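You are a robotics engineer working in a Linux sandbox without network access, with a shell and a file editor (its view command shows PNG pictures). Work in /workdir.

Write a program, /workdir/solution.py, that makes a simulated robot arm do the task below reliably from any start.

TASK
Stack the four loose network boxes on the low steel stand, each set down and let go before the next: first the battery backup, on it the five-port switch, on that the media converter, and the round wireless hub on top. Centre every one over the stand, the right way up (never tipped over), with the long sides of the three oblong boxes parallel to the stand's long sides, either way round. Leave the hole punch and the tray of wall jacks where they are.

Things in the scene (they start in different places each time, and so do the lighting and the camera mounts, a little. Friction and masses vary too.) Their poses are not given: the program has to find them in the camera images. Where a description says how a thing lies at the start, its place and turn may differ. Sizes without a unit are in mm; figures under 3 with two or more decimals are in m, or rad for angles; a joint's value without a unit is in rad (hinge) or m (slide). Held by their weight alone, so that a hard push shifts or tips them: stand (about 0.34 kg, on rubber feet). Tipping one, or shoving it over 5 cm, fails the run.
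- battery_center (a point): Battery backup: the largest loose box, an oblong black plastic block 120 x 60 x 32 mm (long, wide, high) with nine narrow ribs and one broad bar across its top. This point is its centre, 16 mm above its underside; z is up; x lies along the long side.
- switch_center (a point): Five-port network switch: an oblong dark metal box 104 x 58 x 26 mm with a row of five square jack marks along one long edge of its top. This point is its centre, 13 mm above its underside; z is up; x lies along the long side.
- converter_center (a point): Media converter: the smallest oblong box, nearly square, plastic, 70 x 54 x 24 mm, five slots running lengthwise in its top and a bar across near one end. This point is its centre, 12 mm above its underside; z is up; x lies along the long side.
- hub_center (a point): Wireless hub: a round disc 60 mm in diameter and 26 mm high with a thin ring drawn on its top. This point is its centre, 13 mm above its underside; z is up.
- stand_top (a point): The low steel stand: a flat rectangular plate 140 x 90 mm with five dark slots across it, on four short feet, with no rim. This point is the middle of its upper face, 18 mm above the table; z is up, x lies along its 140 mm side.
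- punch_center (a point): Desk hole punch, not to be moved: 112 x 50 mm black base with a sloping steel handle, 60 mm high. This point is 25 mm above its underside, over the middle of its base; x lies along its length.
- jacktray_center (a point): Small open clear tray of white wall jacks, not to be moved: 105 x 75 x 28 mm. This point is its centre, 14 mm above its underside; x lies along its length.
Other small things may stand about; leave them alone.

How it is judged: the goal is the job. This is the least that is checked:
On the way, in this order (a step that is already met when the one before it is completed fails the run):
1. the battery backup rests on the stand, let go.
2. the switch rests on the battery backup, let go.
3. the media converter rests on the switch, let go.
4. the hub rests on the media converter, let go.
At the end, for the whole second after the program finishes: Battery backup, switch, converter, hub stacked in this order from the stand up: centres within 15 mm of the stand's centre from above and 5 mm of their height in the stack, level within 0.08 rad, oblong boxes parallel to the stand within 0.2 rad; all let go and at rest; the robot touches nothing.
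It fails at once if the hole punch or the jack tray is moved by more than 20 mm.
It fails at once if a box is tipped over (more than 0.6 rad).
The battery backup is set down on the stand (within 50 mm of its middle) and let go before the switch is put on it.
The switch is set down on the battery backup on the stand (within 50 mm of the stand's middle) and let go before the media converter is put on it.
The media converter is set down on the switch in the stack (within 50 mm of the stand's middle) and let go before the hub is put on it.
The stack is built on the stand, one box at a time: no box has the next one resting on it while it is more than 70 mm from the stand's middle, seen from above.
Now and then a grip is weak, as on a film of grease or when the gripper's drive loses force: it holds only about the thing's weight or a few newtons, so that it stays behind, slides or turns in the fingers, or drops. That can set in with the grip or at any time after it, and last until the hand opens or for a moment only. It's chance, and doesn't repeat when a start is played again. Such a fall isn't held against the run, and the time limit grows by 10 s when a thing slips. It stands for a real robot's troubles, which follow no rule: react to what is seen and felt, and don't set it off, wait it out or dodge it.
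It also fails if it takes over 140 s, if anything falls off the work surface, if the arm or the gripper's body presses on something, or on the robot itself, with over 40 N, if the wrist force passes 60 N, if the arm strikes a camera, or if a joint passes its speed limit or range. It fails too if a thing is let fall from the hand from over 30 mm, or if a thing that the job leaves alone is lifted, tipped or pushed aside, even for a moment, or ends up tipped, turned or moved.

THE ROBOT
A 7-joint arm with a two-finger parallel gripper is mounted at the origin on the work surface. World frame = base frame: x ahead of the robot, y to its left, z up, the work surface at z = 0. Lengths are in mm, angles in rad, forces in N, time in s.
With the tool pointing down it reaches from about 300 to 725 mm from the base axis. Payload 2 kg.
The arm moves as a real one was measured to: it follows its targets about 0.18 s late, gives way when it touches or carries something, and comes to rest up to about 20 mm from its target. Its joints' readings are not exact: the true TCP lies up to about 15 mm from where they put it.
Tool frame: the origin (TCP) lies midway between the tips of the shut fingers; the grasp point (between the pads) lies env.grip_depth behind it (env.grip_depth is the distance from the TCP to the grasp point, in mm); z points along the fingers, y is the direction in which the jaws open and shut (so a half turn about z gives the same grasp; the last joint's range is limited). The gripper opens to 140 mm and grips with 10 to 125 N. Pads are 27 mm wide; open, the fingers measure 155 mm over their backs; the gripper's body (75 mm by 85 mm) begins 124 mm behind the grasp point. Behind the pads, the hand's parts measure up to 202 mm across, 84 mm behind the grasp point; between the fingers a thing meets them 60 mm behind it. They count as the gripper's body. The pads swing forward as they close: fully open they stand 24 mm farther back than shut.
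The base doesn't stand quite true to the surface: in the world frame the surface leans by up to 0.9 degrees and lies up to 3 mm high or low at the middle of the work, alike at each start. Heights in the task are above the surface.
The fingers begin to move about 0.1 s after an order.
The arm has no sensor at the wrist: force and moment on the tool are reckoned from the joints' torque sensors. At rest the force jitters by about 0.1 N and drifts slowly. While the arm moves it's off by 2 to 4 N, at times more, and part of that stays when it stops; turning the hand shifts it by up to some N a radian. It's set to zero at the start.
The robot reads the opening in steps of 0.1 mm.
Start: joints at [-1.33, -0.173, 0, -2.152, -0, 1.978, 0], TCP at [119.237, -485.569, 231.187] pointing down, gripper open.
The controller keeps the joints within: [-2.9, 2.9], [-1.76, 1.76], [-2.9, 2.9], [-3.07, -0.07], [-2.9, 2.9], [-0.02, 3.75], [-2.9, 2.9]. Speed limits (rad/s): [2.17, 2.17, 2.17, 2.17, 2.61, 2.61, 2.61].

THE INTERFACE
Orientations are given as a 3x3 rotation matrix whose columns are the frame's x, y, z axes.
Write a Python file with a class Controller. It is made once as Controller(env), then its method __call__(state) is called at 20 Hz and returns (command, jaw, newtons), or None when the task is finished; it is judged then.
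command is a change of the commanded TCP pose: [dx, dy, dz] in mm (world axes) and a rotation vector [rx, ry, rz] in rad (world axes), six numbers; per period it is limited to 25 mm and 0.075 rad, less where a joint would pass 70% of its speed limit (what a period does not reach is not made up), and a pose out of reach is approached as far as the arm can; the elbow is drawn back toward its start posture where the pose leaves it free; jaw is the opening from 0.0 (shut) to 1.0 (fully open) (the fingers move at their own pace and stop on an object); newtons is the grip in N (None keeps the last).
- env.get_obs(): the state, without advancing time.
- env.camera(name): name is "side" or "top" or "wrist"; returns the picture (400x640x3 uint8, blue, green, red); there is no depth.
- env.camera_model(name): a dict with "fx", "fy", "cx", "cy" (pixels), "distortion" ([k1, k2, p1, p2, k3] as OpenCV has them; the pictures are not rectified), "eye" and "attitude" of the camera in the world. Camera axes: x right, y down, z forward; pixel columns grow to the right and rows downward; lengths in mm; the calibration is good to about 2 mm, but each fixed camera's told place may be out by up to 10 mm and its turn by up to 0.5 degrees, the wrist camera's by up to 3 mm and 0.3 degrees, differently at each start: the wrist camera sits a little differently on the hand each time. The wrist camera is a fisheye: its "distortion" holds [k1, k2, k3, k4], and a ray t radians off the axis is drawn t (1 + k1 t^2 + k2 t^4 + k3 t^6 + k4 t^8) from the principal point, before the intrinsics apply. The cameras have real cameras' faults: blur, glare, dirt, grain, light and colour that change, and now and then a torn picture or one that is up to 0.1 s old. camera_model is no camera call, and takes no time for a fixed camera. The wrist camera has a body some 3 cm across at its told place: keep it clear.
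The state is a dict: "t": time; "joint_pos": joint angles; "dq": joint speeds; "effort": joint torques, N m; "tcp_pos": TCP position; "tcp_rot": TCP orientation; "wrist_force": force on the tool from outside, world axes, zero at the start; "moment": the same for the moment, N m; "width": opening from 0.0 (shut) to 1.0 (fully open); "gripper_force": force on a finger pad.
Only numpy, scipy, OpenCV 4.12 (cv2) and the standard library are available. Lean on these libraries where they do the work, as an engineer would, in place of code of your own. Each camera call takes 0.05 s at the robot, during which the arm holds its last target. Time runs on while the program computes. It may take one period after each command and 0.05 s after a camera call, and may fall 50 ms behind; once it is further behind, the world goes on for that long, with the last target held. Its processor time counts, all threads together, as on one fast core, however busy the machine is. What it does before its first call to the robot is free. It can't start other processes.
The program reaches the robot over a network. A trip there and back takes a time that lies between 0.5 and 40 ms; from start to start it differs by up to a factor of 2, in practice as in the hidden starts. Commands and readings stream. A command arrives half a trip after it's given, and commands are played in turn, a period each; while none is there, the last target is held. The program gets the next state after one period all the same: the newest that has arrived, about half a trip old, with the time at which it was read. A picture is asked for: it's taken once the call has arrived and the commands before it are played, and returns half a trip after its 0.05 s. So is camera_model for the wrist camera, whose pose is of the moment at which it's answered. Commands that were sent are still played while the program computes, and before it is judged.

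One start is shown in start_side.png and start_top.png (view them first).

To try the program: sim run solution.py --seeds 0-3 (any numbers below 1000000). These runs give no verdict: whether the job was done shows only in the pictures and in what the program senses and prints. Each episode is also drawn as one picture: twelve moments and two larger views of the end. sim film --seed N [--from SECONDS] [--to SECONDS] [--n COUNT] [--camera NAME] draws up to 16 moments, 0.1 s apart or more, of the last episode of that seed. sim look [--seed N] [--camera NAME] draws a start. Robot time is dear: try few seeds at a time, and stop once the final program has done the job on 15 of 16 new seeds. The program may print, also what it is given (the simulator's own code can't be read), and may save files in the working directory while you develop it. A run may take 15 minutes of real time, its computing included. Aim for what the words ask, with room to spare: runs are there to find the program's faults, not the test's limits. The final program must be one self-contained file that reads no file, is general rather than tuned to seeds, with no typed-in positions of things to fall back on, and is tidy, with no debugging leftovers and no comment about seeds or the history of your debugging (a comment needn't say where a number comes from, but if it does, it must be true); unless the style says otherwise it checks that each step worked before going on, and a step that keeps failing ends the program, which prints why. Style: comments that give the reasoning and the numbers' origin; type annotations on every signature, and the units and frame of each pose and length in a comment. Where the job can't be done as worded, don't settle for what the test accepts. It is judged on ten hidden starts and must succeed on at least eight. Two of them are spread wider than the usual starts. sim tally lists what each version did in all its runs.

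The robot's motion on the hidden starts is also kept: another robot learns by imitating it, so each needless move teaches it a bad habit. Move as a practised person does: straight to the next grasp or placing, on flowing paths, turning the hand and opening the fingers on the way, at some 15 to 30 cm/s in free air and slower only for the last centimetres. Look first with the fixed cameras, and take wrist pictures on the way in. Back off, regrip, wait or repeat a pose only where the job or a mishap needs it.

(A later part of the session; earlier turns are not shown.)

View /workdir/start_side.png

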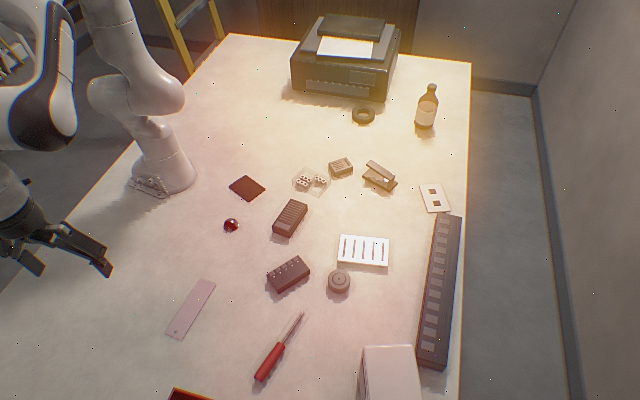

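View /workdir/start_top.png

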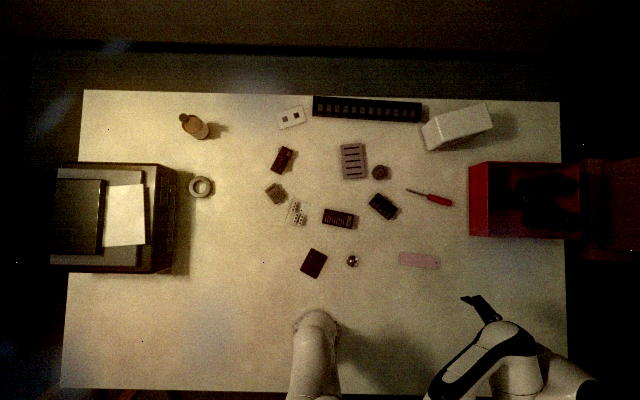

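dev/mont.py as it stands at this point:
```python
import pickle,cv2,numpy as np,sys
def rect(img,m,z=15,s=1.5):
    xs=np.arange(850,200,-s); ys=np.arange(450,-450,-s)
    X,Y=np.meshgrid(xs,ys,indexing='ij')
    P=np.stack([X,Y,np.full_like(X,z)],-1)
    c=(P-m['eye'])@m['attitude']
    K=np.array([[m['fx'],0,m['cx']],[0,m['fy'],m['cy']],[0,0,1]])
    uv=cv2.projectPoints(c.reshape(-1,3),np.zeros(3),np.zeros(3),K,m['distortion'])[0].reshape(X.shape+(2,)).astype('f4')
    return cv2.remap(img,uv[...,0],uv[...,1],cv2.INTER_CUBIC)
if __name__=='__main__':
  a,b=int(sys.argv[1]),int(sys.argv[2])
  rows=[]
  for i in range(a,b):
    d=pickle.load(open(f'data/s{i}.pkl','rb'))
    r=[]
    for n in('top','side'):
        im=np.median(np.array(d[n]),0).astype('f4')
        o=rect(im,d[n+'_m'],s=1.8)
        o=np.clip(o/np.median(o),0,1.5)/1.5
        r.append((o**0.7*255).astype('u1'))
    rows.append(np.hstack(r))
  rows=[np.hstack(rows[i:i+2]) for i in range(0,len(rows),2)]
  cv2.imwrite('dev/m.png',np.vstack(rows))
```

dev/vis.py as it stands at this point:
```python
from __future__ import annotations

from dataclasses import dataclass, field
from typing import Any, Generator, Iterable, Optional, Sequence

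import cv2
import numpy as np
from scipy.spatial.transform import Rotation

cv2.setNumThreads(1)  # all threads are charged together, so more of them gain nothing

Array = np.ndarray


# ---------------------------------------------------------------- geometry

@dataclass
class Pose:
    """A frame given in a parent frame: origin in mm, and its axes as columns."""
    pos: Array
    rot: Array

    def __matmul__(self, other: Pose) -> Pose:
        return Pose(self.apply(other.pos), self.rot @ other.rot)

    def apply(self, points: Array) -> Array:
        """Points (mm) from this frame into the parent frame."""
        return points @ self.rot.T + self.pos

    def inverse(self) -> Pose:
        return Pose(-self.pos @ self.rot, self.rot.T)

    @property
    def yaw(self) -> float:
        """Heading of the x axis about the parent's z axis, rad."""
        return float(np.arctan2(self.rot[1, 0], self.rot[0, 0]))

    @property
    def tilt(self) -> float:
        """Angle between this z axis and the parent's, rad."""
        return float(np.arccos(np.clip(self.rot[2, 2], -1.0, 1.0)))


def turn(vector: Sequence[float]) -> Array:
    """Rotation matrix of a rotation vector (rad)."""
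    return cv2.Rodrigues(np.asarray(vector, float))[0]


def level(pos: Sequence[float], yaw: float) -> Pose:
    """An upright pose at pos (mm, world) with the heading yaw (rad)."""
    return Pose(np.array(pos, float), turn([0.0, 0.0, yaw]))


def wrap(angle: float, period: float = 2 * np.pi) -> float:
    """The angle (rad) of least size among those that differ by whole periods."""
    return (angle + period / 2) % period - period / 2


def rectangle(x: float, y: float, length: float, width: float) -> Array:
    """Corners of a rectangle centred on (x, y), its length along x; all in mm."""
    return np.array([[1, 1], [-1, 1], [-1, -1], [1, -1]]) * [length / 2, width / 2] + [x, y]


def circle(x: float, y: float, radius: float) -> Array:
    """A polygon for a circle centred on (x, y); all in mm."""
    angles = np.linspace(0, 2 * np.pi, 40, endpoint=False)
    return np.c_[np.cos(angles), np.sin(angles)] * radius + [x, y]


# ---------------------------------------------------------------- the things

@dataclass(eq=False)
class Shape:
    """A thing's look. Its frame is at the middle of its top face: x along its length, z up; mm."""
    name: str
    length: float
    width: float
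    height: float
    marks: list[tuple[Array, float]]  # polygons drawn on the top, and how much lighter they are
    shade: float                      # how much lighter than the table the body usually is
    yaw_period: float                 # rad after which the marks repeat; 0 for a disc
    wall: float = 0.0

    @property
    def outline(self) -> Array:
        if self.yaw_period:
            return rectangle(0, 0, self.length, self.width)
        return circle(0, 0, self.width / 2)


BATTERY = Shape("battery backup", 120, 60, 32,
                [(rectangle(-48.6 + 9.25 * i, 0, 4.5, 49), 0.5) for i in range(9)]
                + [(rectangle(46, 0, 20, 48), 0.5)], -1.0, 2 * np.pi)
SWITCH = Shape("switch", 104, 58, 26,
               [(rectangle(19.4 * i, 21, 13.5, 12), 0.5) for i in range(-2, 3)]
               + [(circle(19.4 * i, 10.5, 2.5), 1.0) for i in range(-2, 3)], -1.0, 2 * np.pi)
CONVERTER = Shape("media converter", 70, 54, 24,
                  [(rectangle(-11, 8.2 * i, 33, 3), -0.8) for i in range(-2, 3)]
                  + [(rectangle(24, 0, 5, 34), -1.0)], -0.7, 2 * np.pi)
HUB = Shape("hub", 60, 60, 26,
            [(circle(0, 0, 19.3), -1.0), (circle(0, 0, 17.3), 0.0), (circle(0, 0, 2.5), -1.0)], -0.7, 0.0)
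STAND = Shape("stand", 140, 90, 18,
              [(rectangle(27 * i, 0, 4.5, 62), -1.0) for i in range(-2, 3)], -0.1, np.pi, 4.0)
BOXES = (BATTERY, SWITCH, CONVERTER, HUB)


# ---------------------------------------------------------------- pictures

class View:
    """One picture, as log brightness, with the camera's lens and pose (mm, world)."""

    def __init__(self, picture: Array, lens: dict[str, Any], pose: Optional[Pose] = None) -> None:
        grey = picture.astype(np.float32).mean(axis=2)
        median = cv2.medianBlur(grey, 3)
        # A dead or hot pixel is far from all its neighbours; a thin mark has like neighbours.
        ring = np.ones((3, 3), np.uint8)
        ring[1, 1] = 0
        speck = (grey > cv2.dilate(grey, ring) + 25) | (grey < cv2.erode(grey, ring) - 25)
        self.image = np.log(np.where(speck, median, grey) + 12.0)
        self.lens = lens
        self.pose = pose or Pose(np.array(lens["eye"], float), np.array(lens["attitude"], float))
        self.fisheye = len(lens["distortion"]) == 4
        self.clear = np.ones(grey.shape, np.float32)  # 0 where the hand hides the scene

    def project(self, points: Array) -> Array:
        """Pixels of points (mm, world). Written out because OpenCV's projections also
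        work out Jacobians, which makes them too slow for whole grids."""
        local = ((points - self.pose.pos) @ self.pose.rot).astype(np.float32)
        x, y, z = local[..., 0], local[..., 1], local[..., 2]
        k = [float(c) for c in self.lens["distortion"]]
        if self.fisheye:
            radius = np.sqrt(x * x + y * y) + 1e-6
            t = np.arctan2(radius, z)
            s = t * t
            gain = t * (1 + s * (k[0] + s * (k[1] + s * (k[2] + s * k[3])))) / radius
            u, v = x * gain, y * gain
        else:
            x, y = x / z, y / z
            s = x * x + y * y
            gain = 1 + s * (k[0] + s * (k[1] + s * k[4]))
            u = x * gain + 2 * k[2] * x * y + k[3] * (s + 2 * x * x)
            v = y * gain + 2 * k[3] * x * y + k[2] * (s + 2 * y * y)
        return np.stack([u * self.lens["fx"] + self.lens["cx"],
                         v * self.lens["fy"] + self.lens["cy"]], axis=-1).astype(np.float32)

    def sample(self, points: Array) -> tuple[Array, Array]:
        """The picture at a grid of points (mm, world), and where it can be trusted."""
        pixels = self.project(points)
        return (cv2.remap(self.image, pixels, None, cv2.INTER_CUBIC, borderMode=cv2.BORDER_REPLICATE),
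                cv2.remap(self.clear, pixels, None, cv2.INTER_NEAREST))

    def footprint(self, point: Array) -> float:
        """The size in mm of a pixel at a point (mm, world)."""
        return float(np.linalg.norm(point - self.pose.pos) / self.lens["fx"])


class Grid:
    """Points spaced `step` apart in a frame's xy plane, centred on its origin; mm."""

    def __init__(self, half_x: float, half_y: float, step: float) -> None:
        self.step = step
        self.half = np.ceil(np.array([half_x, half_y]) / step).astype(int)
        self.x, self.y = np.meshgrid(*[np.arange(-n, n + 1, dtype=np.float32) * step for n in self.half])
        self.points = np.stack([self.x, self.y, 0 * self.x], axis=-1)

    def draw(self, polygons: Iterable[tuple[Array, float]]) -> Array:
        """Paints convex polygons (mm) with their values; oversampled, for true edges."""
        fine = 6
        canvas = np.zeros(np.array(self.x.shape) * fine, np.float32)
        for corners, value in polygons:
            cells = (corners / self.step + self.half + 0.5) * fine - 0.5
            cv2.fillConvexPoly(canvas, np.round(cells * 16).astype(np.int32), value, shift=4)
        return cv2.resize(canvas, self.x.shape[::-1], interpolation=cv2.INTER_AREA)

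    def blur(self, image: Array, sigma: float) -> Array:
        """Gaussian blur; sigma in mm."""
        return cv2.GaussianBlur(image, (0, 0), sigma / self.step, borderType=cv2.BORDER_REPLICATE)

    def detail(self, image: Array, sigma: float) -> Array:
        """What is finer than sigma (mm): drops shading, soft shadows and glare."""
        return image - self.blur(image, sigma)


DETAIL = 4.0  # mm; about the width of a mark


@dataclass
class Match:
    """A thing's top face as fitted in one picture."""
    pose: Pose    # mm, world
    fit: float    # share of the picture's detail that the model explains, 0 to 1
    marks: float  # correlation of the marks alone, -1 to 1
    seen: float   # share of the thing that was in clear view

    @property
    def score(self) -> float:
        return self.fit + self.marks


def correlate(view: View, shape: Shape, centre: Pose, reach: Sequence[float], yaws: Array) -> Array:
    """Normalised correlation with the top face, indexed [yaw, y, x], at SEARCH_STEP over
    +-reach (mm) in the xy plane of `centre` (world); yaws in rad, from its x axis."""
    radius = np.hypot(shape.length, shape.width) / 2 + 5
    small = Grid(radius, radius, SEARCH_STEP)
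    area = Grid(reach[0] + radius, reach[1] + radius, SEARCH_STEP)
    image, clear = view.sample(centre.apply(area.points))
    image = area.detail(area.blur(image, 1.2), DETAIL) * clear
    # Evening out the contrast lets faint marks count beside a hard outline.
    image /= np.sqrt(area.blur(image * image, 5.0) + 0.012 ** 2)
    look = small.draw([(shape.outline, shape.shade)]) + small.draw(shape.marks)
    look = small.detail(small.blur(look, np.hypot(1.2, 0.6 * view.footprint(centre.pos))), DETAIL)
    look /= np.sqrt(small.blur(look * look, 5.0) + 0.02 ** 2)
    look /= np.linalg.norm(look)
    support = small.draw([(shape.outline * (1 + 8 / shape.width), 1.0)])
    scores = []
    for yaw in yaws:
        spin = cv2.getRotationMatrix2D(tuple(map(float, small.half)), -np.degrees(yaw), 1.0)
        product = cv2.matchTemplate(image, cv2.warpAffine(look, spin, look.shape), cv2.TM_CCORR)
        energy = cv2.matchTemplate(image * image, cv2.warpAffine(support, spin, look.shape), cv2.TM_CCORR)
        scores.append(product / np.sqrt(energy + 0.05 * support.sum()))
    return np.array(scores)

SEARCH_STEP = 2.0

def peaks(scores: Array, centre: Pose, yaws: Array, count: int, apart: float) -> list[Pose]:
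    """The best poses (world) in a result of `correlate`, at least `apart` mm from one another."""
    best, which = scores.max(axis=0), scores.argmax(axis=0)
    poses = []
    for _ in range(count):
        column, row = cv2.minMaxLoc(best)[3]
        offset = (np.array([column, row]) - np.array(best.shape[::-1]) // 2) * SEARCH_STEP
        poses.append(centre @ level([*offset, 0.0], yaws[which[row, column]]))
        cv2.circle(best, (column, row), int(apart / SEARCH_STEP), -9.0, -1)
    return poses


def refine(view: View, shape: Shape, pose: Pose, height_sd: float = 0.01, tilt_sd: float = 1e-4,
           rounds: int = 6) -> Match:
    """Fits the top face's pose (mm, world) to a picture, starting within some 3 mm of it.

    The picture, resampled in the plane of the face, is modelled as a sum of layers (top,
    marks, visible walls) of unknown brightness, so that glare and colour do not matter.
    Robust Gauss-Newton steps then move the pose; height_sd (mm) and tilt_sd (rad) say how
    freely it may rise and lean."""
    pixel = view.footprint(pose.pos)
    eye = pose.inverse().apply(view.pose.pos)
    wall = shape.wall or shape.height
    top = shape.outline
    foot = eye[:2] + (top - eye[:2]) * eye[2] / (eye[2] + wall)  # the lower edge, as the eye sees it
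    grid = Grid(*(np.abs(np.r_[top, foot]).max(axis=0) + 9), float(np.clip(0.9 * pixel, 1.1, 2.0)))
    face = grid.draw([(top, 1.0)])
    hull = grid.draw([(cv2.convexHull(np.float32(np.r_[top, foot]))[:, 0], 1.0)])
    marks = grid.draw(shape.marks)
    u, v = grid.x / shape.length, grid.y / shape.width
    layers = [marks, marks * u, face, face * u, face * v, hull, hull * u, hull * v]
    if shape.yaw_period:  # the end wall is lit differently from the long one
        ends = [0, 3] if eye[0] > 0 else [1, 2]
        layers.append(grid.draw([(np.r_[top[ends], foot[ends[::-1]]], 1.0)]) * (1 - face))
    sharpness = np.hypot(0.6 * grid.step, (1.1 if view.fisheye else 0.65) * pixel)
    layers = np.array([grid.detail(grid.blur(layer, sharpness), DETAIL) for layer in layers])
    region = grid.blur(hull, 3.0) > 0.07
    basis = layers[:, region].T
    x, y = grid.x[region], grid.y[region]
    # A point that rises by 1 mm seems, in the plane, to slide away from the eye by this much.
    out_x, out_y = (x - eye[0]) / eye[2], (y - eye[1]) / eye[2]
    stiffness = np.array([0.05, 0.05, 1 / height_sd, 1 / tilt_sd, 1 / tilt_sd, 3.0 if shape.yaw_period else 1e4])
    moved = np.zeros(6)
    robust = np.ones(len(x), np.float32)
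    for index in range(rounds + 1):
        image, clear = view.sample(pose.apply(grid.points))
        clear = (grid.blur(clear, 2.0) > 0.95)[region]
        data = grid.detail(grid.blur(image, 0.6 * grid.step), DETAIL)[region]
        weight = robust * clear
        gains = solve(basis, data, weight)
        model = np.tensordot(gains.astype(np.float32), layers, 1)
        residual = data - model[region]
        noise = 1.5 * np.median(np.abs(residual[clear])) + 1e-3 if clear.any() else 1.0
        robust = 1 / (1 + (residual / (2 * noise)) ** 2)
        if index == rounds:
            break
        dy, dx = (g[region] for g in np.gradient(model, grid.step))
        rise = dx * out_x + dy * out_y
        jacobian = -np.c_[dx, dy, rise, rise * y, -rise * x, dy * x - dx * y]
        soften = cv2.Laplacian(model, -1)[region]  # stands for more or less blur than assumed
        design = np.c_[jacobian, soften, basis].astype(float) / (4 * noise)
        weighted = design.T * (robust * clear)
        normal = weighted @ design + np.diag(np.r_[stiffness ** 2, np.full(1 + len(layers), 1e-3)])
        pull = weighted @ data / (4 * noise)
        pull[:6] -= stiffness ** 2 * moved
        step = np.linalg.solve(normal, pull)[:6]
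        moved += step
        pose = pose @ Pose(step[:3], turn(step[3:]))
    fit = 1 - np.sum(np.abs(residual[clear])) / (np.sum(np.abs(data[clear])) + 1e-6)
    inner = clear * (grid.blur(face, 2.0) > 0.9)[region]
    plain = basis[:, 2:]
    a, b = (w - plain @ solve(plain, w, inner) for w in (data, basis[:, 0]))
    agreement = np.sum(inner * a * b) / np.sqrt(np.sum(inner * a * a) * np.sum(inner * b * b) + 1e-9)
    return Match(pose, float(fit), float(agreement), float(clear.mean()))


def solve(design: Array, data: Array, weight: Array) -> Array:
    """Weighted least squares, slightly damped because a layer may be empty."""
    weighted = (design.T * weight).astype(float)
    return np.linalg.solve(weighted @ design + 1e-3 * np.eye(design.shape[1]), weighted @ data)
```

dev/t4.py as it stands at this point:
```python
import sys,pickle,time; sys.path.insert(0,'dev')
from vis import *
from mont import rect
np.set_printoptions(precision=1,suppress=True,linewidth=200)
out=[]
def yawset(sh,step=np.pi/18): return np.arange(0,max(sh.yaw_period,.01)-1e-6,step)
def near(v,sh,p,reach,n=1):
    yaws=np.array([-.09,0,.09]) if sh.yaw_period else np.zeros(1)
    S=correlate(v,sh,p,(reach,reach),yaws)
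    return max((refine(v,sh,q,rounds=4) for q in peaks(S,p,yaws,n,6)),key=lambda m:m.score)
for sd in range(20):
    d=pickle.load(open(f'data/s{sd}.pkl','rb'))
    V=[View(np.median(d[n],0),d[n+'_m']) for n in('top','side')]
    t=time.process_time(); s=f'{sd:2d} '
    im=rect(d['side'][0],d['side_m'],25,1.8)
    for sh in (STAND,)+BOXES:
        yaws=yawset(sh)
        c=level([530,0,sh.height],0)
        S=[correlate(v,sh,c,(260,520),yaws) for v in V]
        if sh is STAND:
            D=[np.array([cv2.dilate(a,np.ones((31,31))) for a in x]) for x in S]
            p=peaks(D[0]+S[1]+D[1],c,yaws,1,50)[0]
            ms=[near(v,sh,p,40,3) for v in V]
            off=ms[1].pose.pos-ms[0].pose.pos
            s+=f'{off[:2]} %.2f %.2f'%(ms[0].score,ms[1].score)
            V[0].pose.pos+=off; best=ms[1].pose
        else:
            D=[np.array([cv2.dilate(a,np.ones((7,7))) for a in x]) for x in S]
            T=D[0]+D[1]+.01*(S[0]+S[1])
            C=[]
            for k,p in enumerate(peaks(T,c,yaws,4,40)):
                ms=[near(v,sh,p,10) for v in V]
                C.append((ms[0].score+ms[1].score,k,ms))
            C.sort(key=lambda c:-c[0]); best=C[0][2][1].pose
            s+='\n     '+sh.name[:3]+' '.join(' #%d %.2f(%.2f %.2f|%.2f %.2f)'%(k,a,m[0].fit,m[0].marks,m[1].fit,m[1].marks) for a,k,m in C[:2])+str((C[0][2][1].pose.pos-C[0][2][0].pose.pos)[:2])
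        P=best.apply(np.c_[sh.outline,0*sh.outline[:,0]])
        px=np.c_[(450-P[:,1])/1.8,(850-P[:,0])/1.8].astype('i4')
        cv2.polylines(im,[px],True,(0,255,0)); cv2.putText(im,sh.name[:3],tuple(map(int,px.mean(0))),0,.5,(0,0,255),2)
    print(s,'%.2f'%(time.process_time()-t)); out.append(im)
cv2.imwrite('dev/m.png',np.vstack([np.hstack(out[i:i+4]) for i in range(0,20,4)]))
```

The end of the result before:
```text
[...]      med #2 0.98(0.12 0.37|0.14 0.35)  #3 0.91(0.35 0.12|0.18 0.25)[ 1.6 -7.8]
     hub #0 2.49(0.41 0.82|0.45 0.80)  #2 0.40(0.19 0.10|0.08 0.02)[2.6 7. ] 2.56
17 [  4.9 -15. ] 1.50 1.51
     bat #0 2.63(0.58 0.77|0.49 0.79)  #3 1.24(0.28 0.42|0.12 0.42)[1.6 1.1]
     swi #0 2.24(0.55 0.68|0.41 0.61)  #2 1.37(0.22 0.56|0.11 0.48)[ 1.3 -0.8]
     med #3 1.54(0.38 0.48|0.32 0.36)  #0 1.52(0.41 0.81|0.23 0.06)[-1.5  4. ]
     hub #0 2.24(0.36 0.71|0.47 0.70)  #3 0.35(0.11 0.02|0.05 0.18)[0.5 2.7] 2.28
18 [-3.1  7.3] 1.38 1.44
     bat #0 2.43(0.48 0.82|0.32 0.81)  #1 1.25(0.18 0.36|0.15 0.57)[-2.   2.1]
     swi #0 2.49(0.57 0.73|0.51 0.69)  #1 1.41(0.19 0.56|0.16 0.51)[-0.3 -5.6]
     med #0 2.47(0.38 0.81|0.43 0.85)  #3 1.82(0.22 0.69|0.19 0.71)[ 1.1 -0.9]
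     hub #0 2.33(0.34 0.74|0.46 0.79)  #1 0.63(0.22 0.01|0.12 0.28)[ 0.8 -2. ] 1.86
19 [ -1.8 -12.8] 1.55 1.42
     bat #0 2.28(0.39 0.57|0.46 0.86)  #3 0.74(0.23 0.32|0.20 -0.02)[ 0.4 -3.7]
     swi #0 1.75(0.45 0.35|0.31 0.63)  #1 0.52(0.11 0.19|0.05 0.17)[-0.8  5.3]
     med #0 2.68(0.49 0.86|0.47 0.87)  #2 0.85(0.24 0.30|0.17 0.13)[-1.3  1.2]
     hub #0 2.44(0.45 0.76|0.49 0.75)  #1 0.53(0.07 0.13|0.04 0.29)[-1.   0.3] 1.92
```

```bash
cd /workdir; python3 - <<'E'
s=open('dev/vis.py').read()
a=s.index('def correlate'); b=s.index('def peaks')
s=s[:a]+'''SEARCH_STEP = 2.0  # mm; four samples to a rib of the battery backup


def lower_edge(shape: Shape, eye: Array) -> Array:
    """Where an eye (mm, thing's frame) sees the walls' lower edge in the plane of the top (mm)."""
    return eye[:2] + (shape.outline - eye[:2]) * eye[2] / (eye[2] + (shape.wall or shape.height))


def hull(*polygons: Array) -> Array:
    """The convex polygon round all the given ones."""
    return cv2.convexHull(np.concatenate(polygons).astype(np.float32))[:, 0]


def correlate(view: View, shape: Shape, centre: Pose, reach: Sequence[float], yaws: Array) -> Array:
    """Normalised correlation with the top face, indexed [yaw, y, x], at SEARCH_STEP over
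    +-reach (mm) in the xy plane of `centre` (world); yaws in rad, from its x axis."""
    radius = np.hypot(shape.length, shape.width) / 2 + 5
    small = Grid(radius, radius, SEARCH_STEP)
    area = Grid(reach[0] + radius, reach[1] + radius, SEARCH_STEP)
    image, clear = view.sample(centre.apply(area.points))
    image = area.detail(area.blur(image, 1.2), DETAIL) * clear
    # Evening out the contrast lets faint marks count beside a hard outline.
    image /= np.sqrt(area.blur(image * image, 4.0) + 0.012 ** 2)
    eye = centre.inverse().apply(view.pose.pos)
    sharpness = np.hypot(1.2, 0.6 * view.footprint(centre.pos))
    marks = small.draw(shape.marks)
    face = small.draw([(shape.outline * (1 + 8 / np.array([shape.length, shape.width])), 1.0)])
    scores, energies = [], {}
    for yaw in yaws:
        spin = cv2.getRotationMatrix2D(tuple(map(float, small.half)), -np.degrees(yaw), 1.0)
        body = hull(shape.outline, lower_edge(shape, eye @ turn([0.0, 0.0, yaw])))
        look = cv2.warpAffine(marks, spin, marks.shape) + small.draw(
            [(body @ turn([0.0, 0.0, yaw])[:2, :2].T, shape.shade)])
        look = small.detail(small.blur(look, sharpness), DETAIL)
        support = cv2.warpAffine(face, spin, face.shape)
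        look *= support / np.sqrt(small.blur(look * look, 4.0) + 0.02 ** 2)
        key = round(np.degrees(yaw)) % 180  # the support is the same after a half turn
        if key not in energies:
            energy = cv2.matchTemplate(image * image, support, cv2.TM_CCORR)
            energies[key] = np.sqrt(energy + 0.05 * support.sum())
        scores.append(cv2.matchTemplate(image, look / np.linalg.norm(look), cv2.TM_CCORR) / energies[key])
    return np.array(scores)


'''+s[b:]
s=s.replace('''    wall = shape.wall or shape.height
''','').replace("foot = eye[:2] + (top - eye[:2]) * eye[2] / (eye[2] + wall)  # the lower edge, as the eye sees it","foot = lower_edge(shape, eye)")
s=s.replace("hull = grid.draw([(cv2.convexHull(np.float32(np.r_[top, foot]))[:, 0], 1.0)])","body = grid.draw([(hull(top, foot), 1.0)])").replace("hull, hull * u, hull * v","body, body * u, body * v").replace("grid.blur(hull,","grid.blur(body,")
s+='''

def all_yaws(shape: Shape) -> Array:
    """Headings (rad) to try: 10 degrees apart, which misplaces a mark by 2 to 5 mm at most."""
    return np.radians(np.arange(0, max(round(np.degrees(shape.yaw_period)), 1), 10))


def locate(view: View, shape: Shape, guess: Pose, reach: float, tries: int = 1, yaws: Optional[Array] = None,
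           height_sd: float = 0.01, tilt_sd: float = 1e-4, rounds: int = 4) -> Match:
    """The best fit within `reach` mm of a guess (mm, world). Marks in rows also match one
    place on, so the best `tries` places are all fitted and compared."""
    if yaws is None:
        yaws = np.array([-0.09, 0.0, 0.09] if shape.yaw_period else [0.0])
    starts = peaks(correlate(view, shape, guess, (reach, reach), yaws), guess, yaws, tries, 6.0)
    return max((refine(view, shape, start, height_sd, tilt_sd, rounds) for start in starts),
               key=lambda match: match.score)


WORK_CENTRE = (520.0, 0.0)   # mm, world: middle and half sizes of the table in reach ahead of the arm
WORK_REACH = (270.0, 560.0)


def find(views: Sequence[View], shape: Shape, taken: Sequence[tuple[Shape, Pose]],
         slack: float = 6.0) -> list[Match]:
    """Searches the whole work area, except where other things (poses in mm, world) are known
    to be. Returns a match for each view; the views may disagree by `slack` mm."""
    centre, yaws = level([*WORK_CENTRE, shape.height], 0.0), all_yaws(shape)
    area = Grid(*WORK_REACH, SEARCH_STEP)
    maps = [correlate(view, shape, centre, WORK_REACH, yaws) for view in views]
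    free = np.ones(maps[0].shape[1:], np.float32)
    for other, pose in taken:
        grown = other.outline * (1 + 0.7 * shape.width / np.array([other.length, other.width]))
        cells = (grown @ pose.rot[:2, :2].T + pose.pos[:2] - WORK_CENTRE) / SEARCH_STEP
        cv2.fillConvexPoly(free, np.int32(cells + np.array(free.shape[::-1]) // 2), 0.0)
    kernel = np.ones((2 * int(slack / SEARCH_STEP) + 1,) * 2, np.uint8)
    joint = sum(np.array([cv2.dilate(layer, kernel) for layer in scores]) + 0.05 * scores for scores in maps)
    # Each view also has a say alone, as the other may be blinded by glare or shade just there.
    guesses = peaks(joint * free, centre, yaws, 3, 30.0)
    for scores in maps:
        guesses += peaks(scores * free, centre, yaws, 2, 30.0)
    best: list[Match] = []
    for index, guess in enumerate(guesses):
        if any(np.linalg.norm(guess.pos - g.pos) < slack + 4 and abs(wrap(guess.yaw - g.yaw)) < 0.2
               for g in guesses[:index]):
            continue
        matches = [locate(view, shape, guess, slack + 6, 1 if slack < 10 else 3) for view in views]
        if not best or support(matches) > support(best):
            best = matches
        if support(best) > SURE:
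            break
    return best


SURE = 2.6


def support(matches: Sequence[Match]) -> float:
    """How strongly the views speak for a thing: squares, so that one clear view outweighs two poor ones."""
    return float(sum(max(match.score, 0.0) ** 2 for match in matches))
'''
s=s.replace("    area = Grid(*WORK_REACH, SEARCH_STEP)\n","")
open('dev/vis.py','w').write(s)
E
cat > dev/t4.py <<'E'
import sys,pickle,time; sys.path.insert(0,'dev')
from vis import *
from mont import rect
np.set_printoptions(precision=0,suppress=True,linewidth=200)
out=[]
a,b=map(int,sys.argv[1:3])
for sd in range(a,b):
    d=pickle.load(open(f'data/s{sd}.pkl','rb'))
    V=[View(np.median(d[n],0),d[n+'_m']) for n in('top','side')]
    t=time.process_time(); s=f'{sd:2d} '
    im=rect(d['side'][0],d['side_m'],25,2.2); taken=[]
    for sh in (STAND,HUB,BATTERY,SWITCH,CONVERTER):
        ms=find(V,sh,taken,30 if sh is STAND else 6)
        off=ms[1].pose.pos-ms[0].pose.pos
        best=max(ms,key=lambda m:m.score).pose
        if sh is STAND: V[0].pose.pos+=off; best=ms[1].pose
        taken.append((sh,best))
        s+='| %s %.2f %.2f %-11s'%(sh.name[:3],ms[0].score,ms[1].score,off[:2])
        P=best.apply(np.c_[sh.outline,0*sh.outline[:,0]])
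        px=np.c_[(450-P[:,1])/2.2,(850-P[:,0])/2.2].astype('i4')
        cv2.polylines(im,[px],True,(0,255,0)); cv2.putText(im,sh.name[:3],tuple(map(int,px.mean(0))),0,.5,(0,0,255),2)
    print(s,'%.2f'%(time.process_time()-t)); out.append(im)
cv2.imwrite('dev/m.png',np.vstack([np.hstack(out[i:i+4]) for i in range(0,len(out),4)]))
E
OMP_NUM_THREADS=1 python3 dev/t4.py 0 20
```

View /workdir/dev/m.png

```text
 0 | sta 1.49 1.49 [-10.  -2.]| hub 0.98 1.32 [2. 1.]    | bat 1.40 0.47 [-3.  2.]  | swi 1.10 0.26 [-1.  1.]  | med 1.25 1.12 [-2. -1.]   2.08
 1 | sta 1.27 1.33 [ 11. -27.]| hub 1.26 0.95 [1. 1.]    | bat 1.49 1.09 [-1.  5.]  | swi 1.16 1.19 [1. 2.]    | med 1.13 1.11 [0. 3.]     2.23
 2 | sta 1.43 1.27 [-0.  2.]  | hub 1.38 1.16 [-1. -2.]  | bat 0.98 0.90 [-1. -4.]  | swi 0.95 0.74 [ 0. -1.]  | med 0.83 1.29 [2. 3.]     2.28
 3 | sta 1.52 1.16 [ 5. -1.]  | hub 1.16 0.97 [ 3. -4.]  | bat 1.45 1.10 [-2.  5.]  | swi 1.32 1.21 [-1.  8.]  | med 1.32 0.87 [ 1. -7.]   2.13
 4 | sta 1.61 1.35 [ 1. -6.]  | hub 1.03 0.72 [-2.  2.]  | bat 1.19 0.90 [-2.  1.]  | swi 1.31 0.92 [ 4. -2.]  | med 1.17 1.08 [ 4. -1.]   2.05
 5 | sta 1.51 1.55 [2. 0.]    | hub 1.11 1.37 [-2. -1.]  | bat 1.18 0.59 [-4.  2.]  | swi 1.31 0.33 [-0. -9.]  | med 1.30 1.26 [-1. -1.]   2.51
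 6 | sta 1.52 1.64 [ 5. 14.]  | hub 0.52 1.23 [ 2. -5.]  | bat 1.02 0.58 [ 4. -9.]  | swi 1.21 1.20 [ 2. -5.]  | med 0.59 1.19 [ 1. -4.]   2.02
 7 | sta 1.47 1.44 [-2.  1.]  | hub 1.33 1.11 [-2.  3.]  | bat 1.27 1.12 [ 2. -1.]  | swi 1.15 1.21 [-1.  2.]  | med 1.24 1.06 [-1.  1.]   1.88
 8 | sta 1.53 1.56 [-2. -3.]  | hub 0.23 1.22 [-11.   4.]| bat 0.40 1.31 [ 3. -4.]  | swi 0.16 1.06 [9. 1.]    | med 0.47 1.02 [5. 6.]     2.26
 9 | sta 1.47 1.57 [-13.  -2.]| hub 1.16 1.20 [-5. -1.]  | bat 0.66 0.37 [-7.  3.]  | swi 0.99 0.61 [-1. -0.]  | med 1.17 1.40 [1. 0.]     1.99
10 | sta 1.51 1.56 [-4. 12.]  | hub 1.05 1.41 [0. 1.]    | bat 1.07 1.29 [ 2. -0.]  | swi 1.41 1.18 [ 3. -2.]  | med 1.07 1.19 [-2.  3.]   2.00
11 | sta 1.57 1.49 [12.  3.]  | hub 1.25 1.28 [ 1. -3.]  | bat 1.44 1.26 [-1. -3.]  | swi 1.41 0.87 [-2.  1.]  | med 1.20 1.33 [-2. -1.]   2.02
12 | sta 1.47 1.46 [-12.  -5.]| hub 1.00 1.11 [2. 1.]    | bat 1.17 1.30 [ 9. -0.]  | swi 1.40 0.99 [-1. -2.]  | med 1.22 1.19 [3. 1.]     1.98
13 | sta 1.57 1.60 [-15.  -5.]| hub 1.22 1.38 [-2.  2.]  | bat 0.55 1.07 [ 0. -3.]  | swi 1.00 0.83 [-1.  1.]  | med 1.04 0.98 [-0.  2.]   2.02
14 | sta 1.50 1.61 [  2. -15.]| hub 1.13 1.10 [-1. -3.]  | bat 1.22 1.03 [ 3. -2.]  | swi 1.15 0.95 [ 3. -8.]  | med 1.15 1.02 [ 3. -8.]   2.06
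15 | sta 1.39 1.54 [-2. -4.]  | hub 1.21 1.20 [ 0. -0.]  | bat 1.37 1.13 [2. 0.]    | swi 1.26 1.00 [ 3. -6.]  | med 1.30 1.11 [ 1. -1.]   1.92
16 | sta 1.46 1.14 [ 8. -2.]  | hub 1.24 1.26 [ 2. -0.]  | bat 1.09 1.02 [ 1. -4.]  | swi 1.33 0.89 [ 3. -2.]  | med 1.02 1.41 [3. 2.]     2.49
17 | sta 1.50 1.51 [  5. -13.]| hub 1.07 1.17 [0. 1.]    | bat 1.35 1.28 [ 1. -1.]  | swi 1.23 1.02 [ 1. -2.]  | med 1.22 0.78 [0. 1.]     2.26
18 | sta 1.38 1.44 [-3.  7.]  | hub 1.08 1.25 [ 1. -2.]  | bat 1.30 1.13 [-2.  2.]  | swi 1.30 1.20 [-0. -6.]  | med 1.19 1.28 [ 1. -1.]   1.92
19 | sta 1.55 1.43 [ -2. -12.]| hub 1.21 1.23 [-1. -0.]  | bat 1.07 1.34 [-0. -4.]  | swi 0.81 0.96 [-1. -2.]  | med 1.35 1.34 [-1.  1.]   2.14
```

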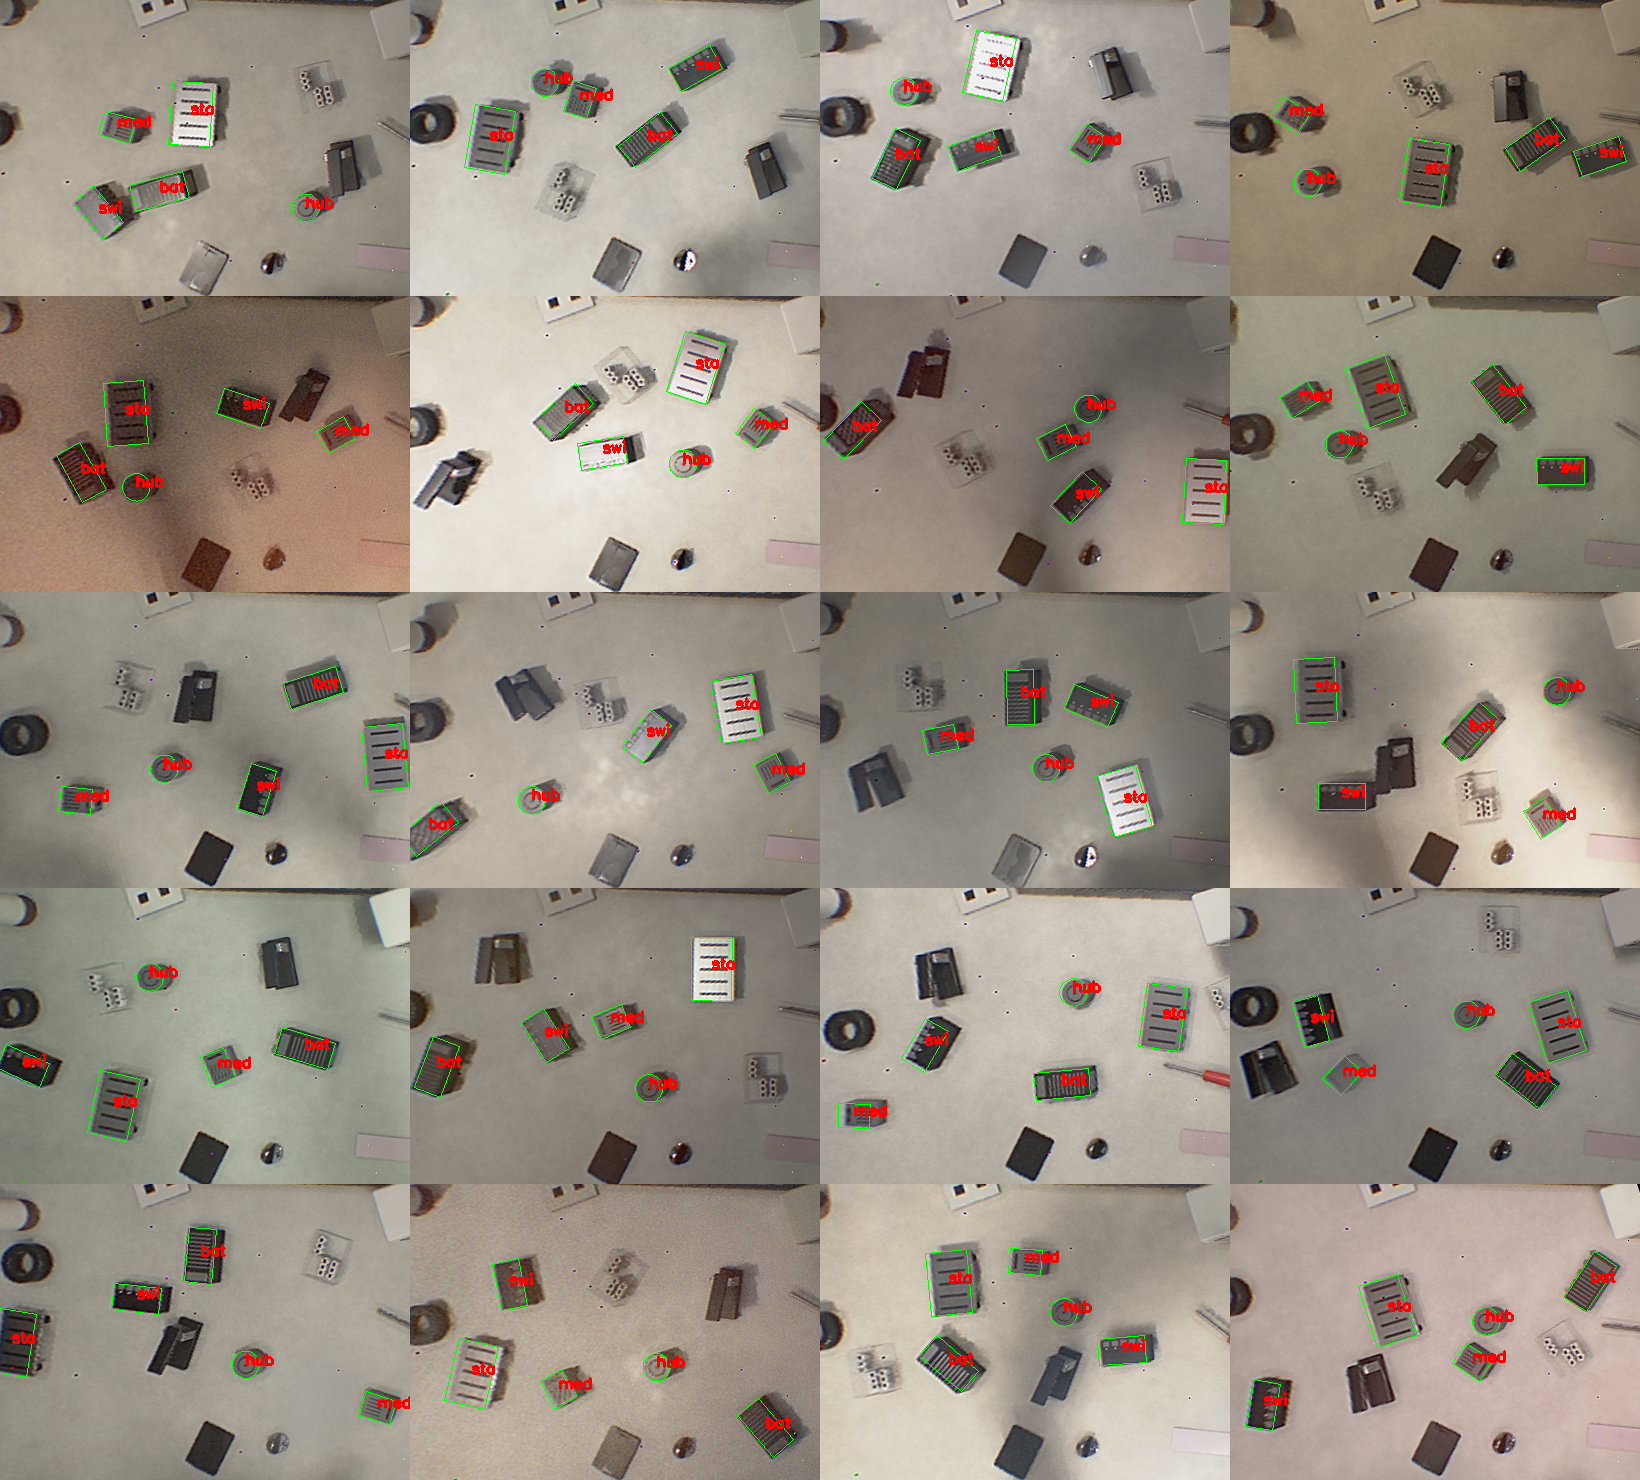

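```bash
cd /workdir; cat >> dev/vis.py <<'E'


def clutter(views: Sequence[View]) -> Array:
    """From 0 (bare table) to 1 (something stands here), over the work area at SEARCH_STEP."""
    area = Grid(*WORK_REACH, SEARCH_STEP)
    evidence = []
    for view in views:
        image = view.sample(area.points + [*WORK_CENTRE, 15.0])[0]  # at the fingertips' height
        # The table is whatever fills most of a 180 mm square, which is larger than any loose thing.
        small = cv2.resize(np.uint8(np.clip(image * 45, 0, 255)), None, fx=0.25, fy=0.25)
        table = cv2.resize(cv2.medianBlur(small, 23), image.shape[::-1]).astype(np.float32) / 45
        # The clear tray is no darker than the table: it shows by its fine detail, above the grain.
        fine = np.sqrt(area.blur(area.detail(area.blur(image, 1.5), DETAIL) ** 2, 5.0))
        evidence.append(np.clip(np.maximum((np.abs(image - table) - 0.1) / 0.4,
                                           (fine - 2 * np.median(fine)) / 0.025), 0, 1))
    return np.prod(evidence, axis=0) * 0.8 + np.mean(evidence, axis=0) * 0.2


# ---------------------------------------------------------------- the hand

FULL_OPENING = 140.0  # mm
PAD_WIDTH = 27.0
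PAD_THICKNESS = 7.5


def pad_setback(opening: float) -> float:
    """How far (mm) the fingertips stand behind the TCP at an opening (mm). The pads ride on
    links that swing; with links of 100 mm, 70 mm outward makes the stated 24 mm backward."""
    return 100.0 * (1 - np.sqrt(1 - (opening / 200 - 0.048) ** 2))


def hand_mask(view: View, tool: Pose, opening: float) -> Array:
    """0 where the hand (TCP pose in mm, world; opening in mm) hides the scene, else 1."""
    half, tip = opening / 2, -pad_setback(opening)
    # Each part is the hull of two cross-sections (half size in x, y from, y to, z), tool frame, mm.
    parts = [((14, half, half + 8, tip), (14, half, half + 9, tip - 66)),
             ((19, half - 3, half + 38, tip - 68), (19, 0, half * 0.5 + 40, -150)),
             ((30, 0, 45, -140), (40, 0, 45, -200))]
    clear = np.ones(view.image.shape, np.uint8)
    for part in parts:
        for side in (-1, 1):
            corners = np.array([[sx * x, side * y, z] for x, *ys, z in part for y in ys for sx in (-1, 1)])
            outline = cv2.convexHull(np.int32(view.project(tool.apply(corners))))
            cv2.fillConvexPoly(clear, outline, 0)
    return clear.astype(np.float32)


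def mount_error(view: View, opening: float) -> Array:
    """How far (mm, tool frame) the pads seem to lie from where they are, in a wrist view whose
    pose is given in the tool frame: the sideways shift at which their outline is sharpest."""
    half, tip, edge = opening / 2, -pad_setback(opening), PAD_WIDTH / 2
    shifts = Grid(6.0, 6.0, 0.25)
    contrast = np.zeros(shifts.x.shape)
    for side in (-1, 1):
        inner, outer = side * half, side * (half + PAD_THICKNESS)
        # The pad's outline as the camera sees it: from, to, and the way out of the pad.
        for start, end, out in (([-edge, inner, tip], [edge, inner, tip], [0, -side, 0]),
                                ([-edge, inner, tip], [-edge, outer, tip], [-1, 0, 0]),
                                ([-edge, outer, tip], [-edge, outer, tip - 30], [-1, 0, 0]),
                                ([edge, inner, tip], [edge, inner, tip - 30], [1, 0, 0])):
            for point in np.linspace(start, end, 10)[1:-1]:
                beside, within = (np.exp(view.sample(shifts.points + point + s * np.array(out))[0]) for s in (1, -1))
                contrast += beside - within
    return shifts.points.reshape(-1, 3)[contrast.argmax()].astype(float)
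E
cat > dev/t5.py <<'E'
import sys,pickle,time; sys.path.insert(0,'dev')
from vis import *
np.set_printoptions(precision=2,suppress=True,linewidth=200)
out=[];E=[]
for sd in range(20):
    d=pickle.load(open(f'data/s{sd}.pkl','rb')); m=d['wrist_m']; st=d['st']
    M=Pose(st['tcp_pos'],st['tcp_rot']).inverse()@Pose(m['eye'],m['attitude'])
    E.append(mount_error(View(d['wrist'][0],m,M),140)[:2])
    if sd<12:
        V=[View(np.median(d[n],0),d[n+'_m']) for n in('top','side')]
        ms=find(V,STAND,[],30); V[0].pose.pos+=ms[1].pose.pos-ms[0].pose.pos
        out.append(cv2.cvtColor((clutter(V).T[::-1,::-1]*255).astype('u1'),cv2.COLOR_GRAY2BGR))
print(np.array(E).T,np.mean(E,0))
A=np.vstack([np.hstack(out[i:i+3]) for i in range(0,12,3)])
log,pics=pickle.load(open('data/survey.pkl','rb')); o=[]
for tag,im,m,a,b,c in {p[0]:p for p in pics}.values():
    if tag in('battery','conv','stand'):
        v=View(im,m,M); k=hand_mask(v,Pose(np.zeros(3),np.eye(3)),b['width']*140)
        im=((im/255.)**.5*255).astype('u1'); cv2.drawContours(im,cv2.findContours((k==0).astype('u1'),cv2.RETR_LIST,1)[0],-1,(0,255,0)); o.append(im[150:,40:601])
cv2.imwrite('dev/m.png',np.vstack([A,np.hstack(o)]))
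# dynamics
T=np.array([l[0]['t'] for l in log]); P=np.array([l[0]['tcp_pos'] for l in log]); C=np.array([l[1] for l in log])
tt=np.arange(0,T[-1],.005); from scipy.signal import lfilter
U=C[np.clip(np.searchsorted(T,tt,'right')-1,0,None)]
res=[]
for dl in np.arange(0,.25,.02):
  for tau in np.arange(.02,.3,.02):
    a=.005/tau; Y=lfilter([a],[1,a-1],U-U[0],axis=0)+U[0]
    e=P-np.c_[[np.interp(T-dl,tt,Y[:,i]) for i in range(3)]].T
    res.append((np.diff(e[::3],axis=0).std(),e.std(),dl,tau))
print(np.array(sorted(res)[:5]))
E
OMP_NUM_THREADS=1 python3 dev/t5.py
```

View /workdir/dev/m.png

```text
[[ 2.    1.5   2.    0.25 -1.   -2.    1.    0.75  0.75  0.    1.5   2.   -0.5   0.25  1.25  0.25  2.   -1.    2.    0.5 ]
 [-0.5   2.5  -0.25  0.75  0.25 -0.75  0.75  0.75  1.5  -1.25  2.25 -1.    0.75 -1.25 -0.25  4.    1.   -0.5   0.75  1.75]] [0.68 0.56]
[[1.33 4.07 0.22 0.06]
 [1.33 4.03 0.2  0.06]
 [1.33 4.12 0.2  0.08]
 [1.34 4.07 0.22 0.04]
 [1.35 4.1  0.18 0.1 ]]
```

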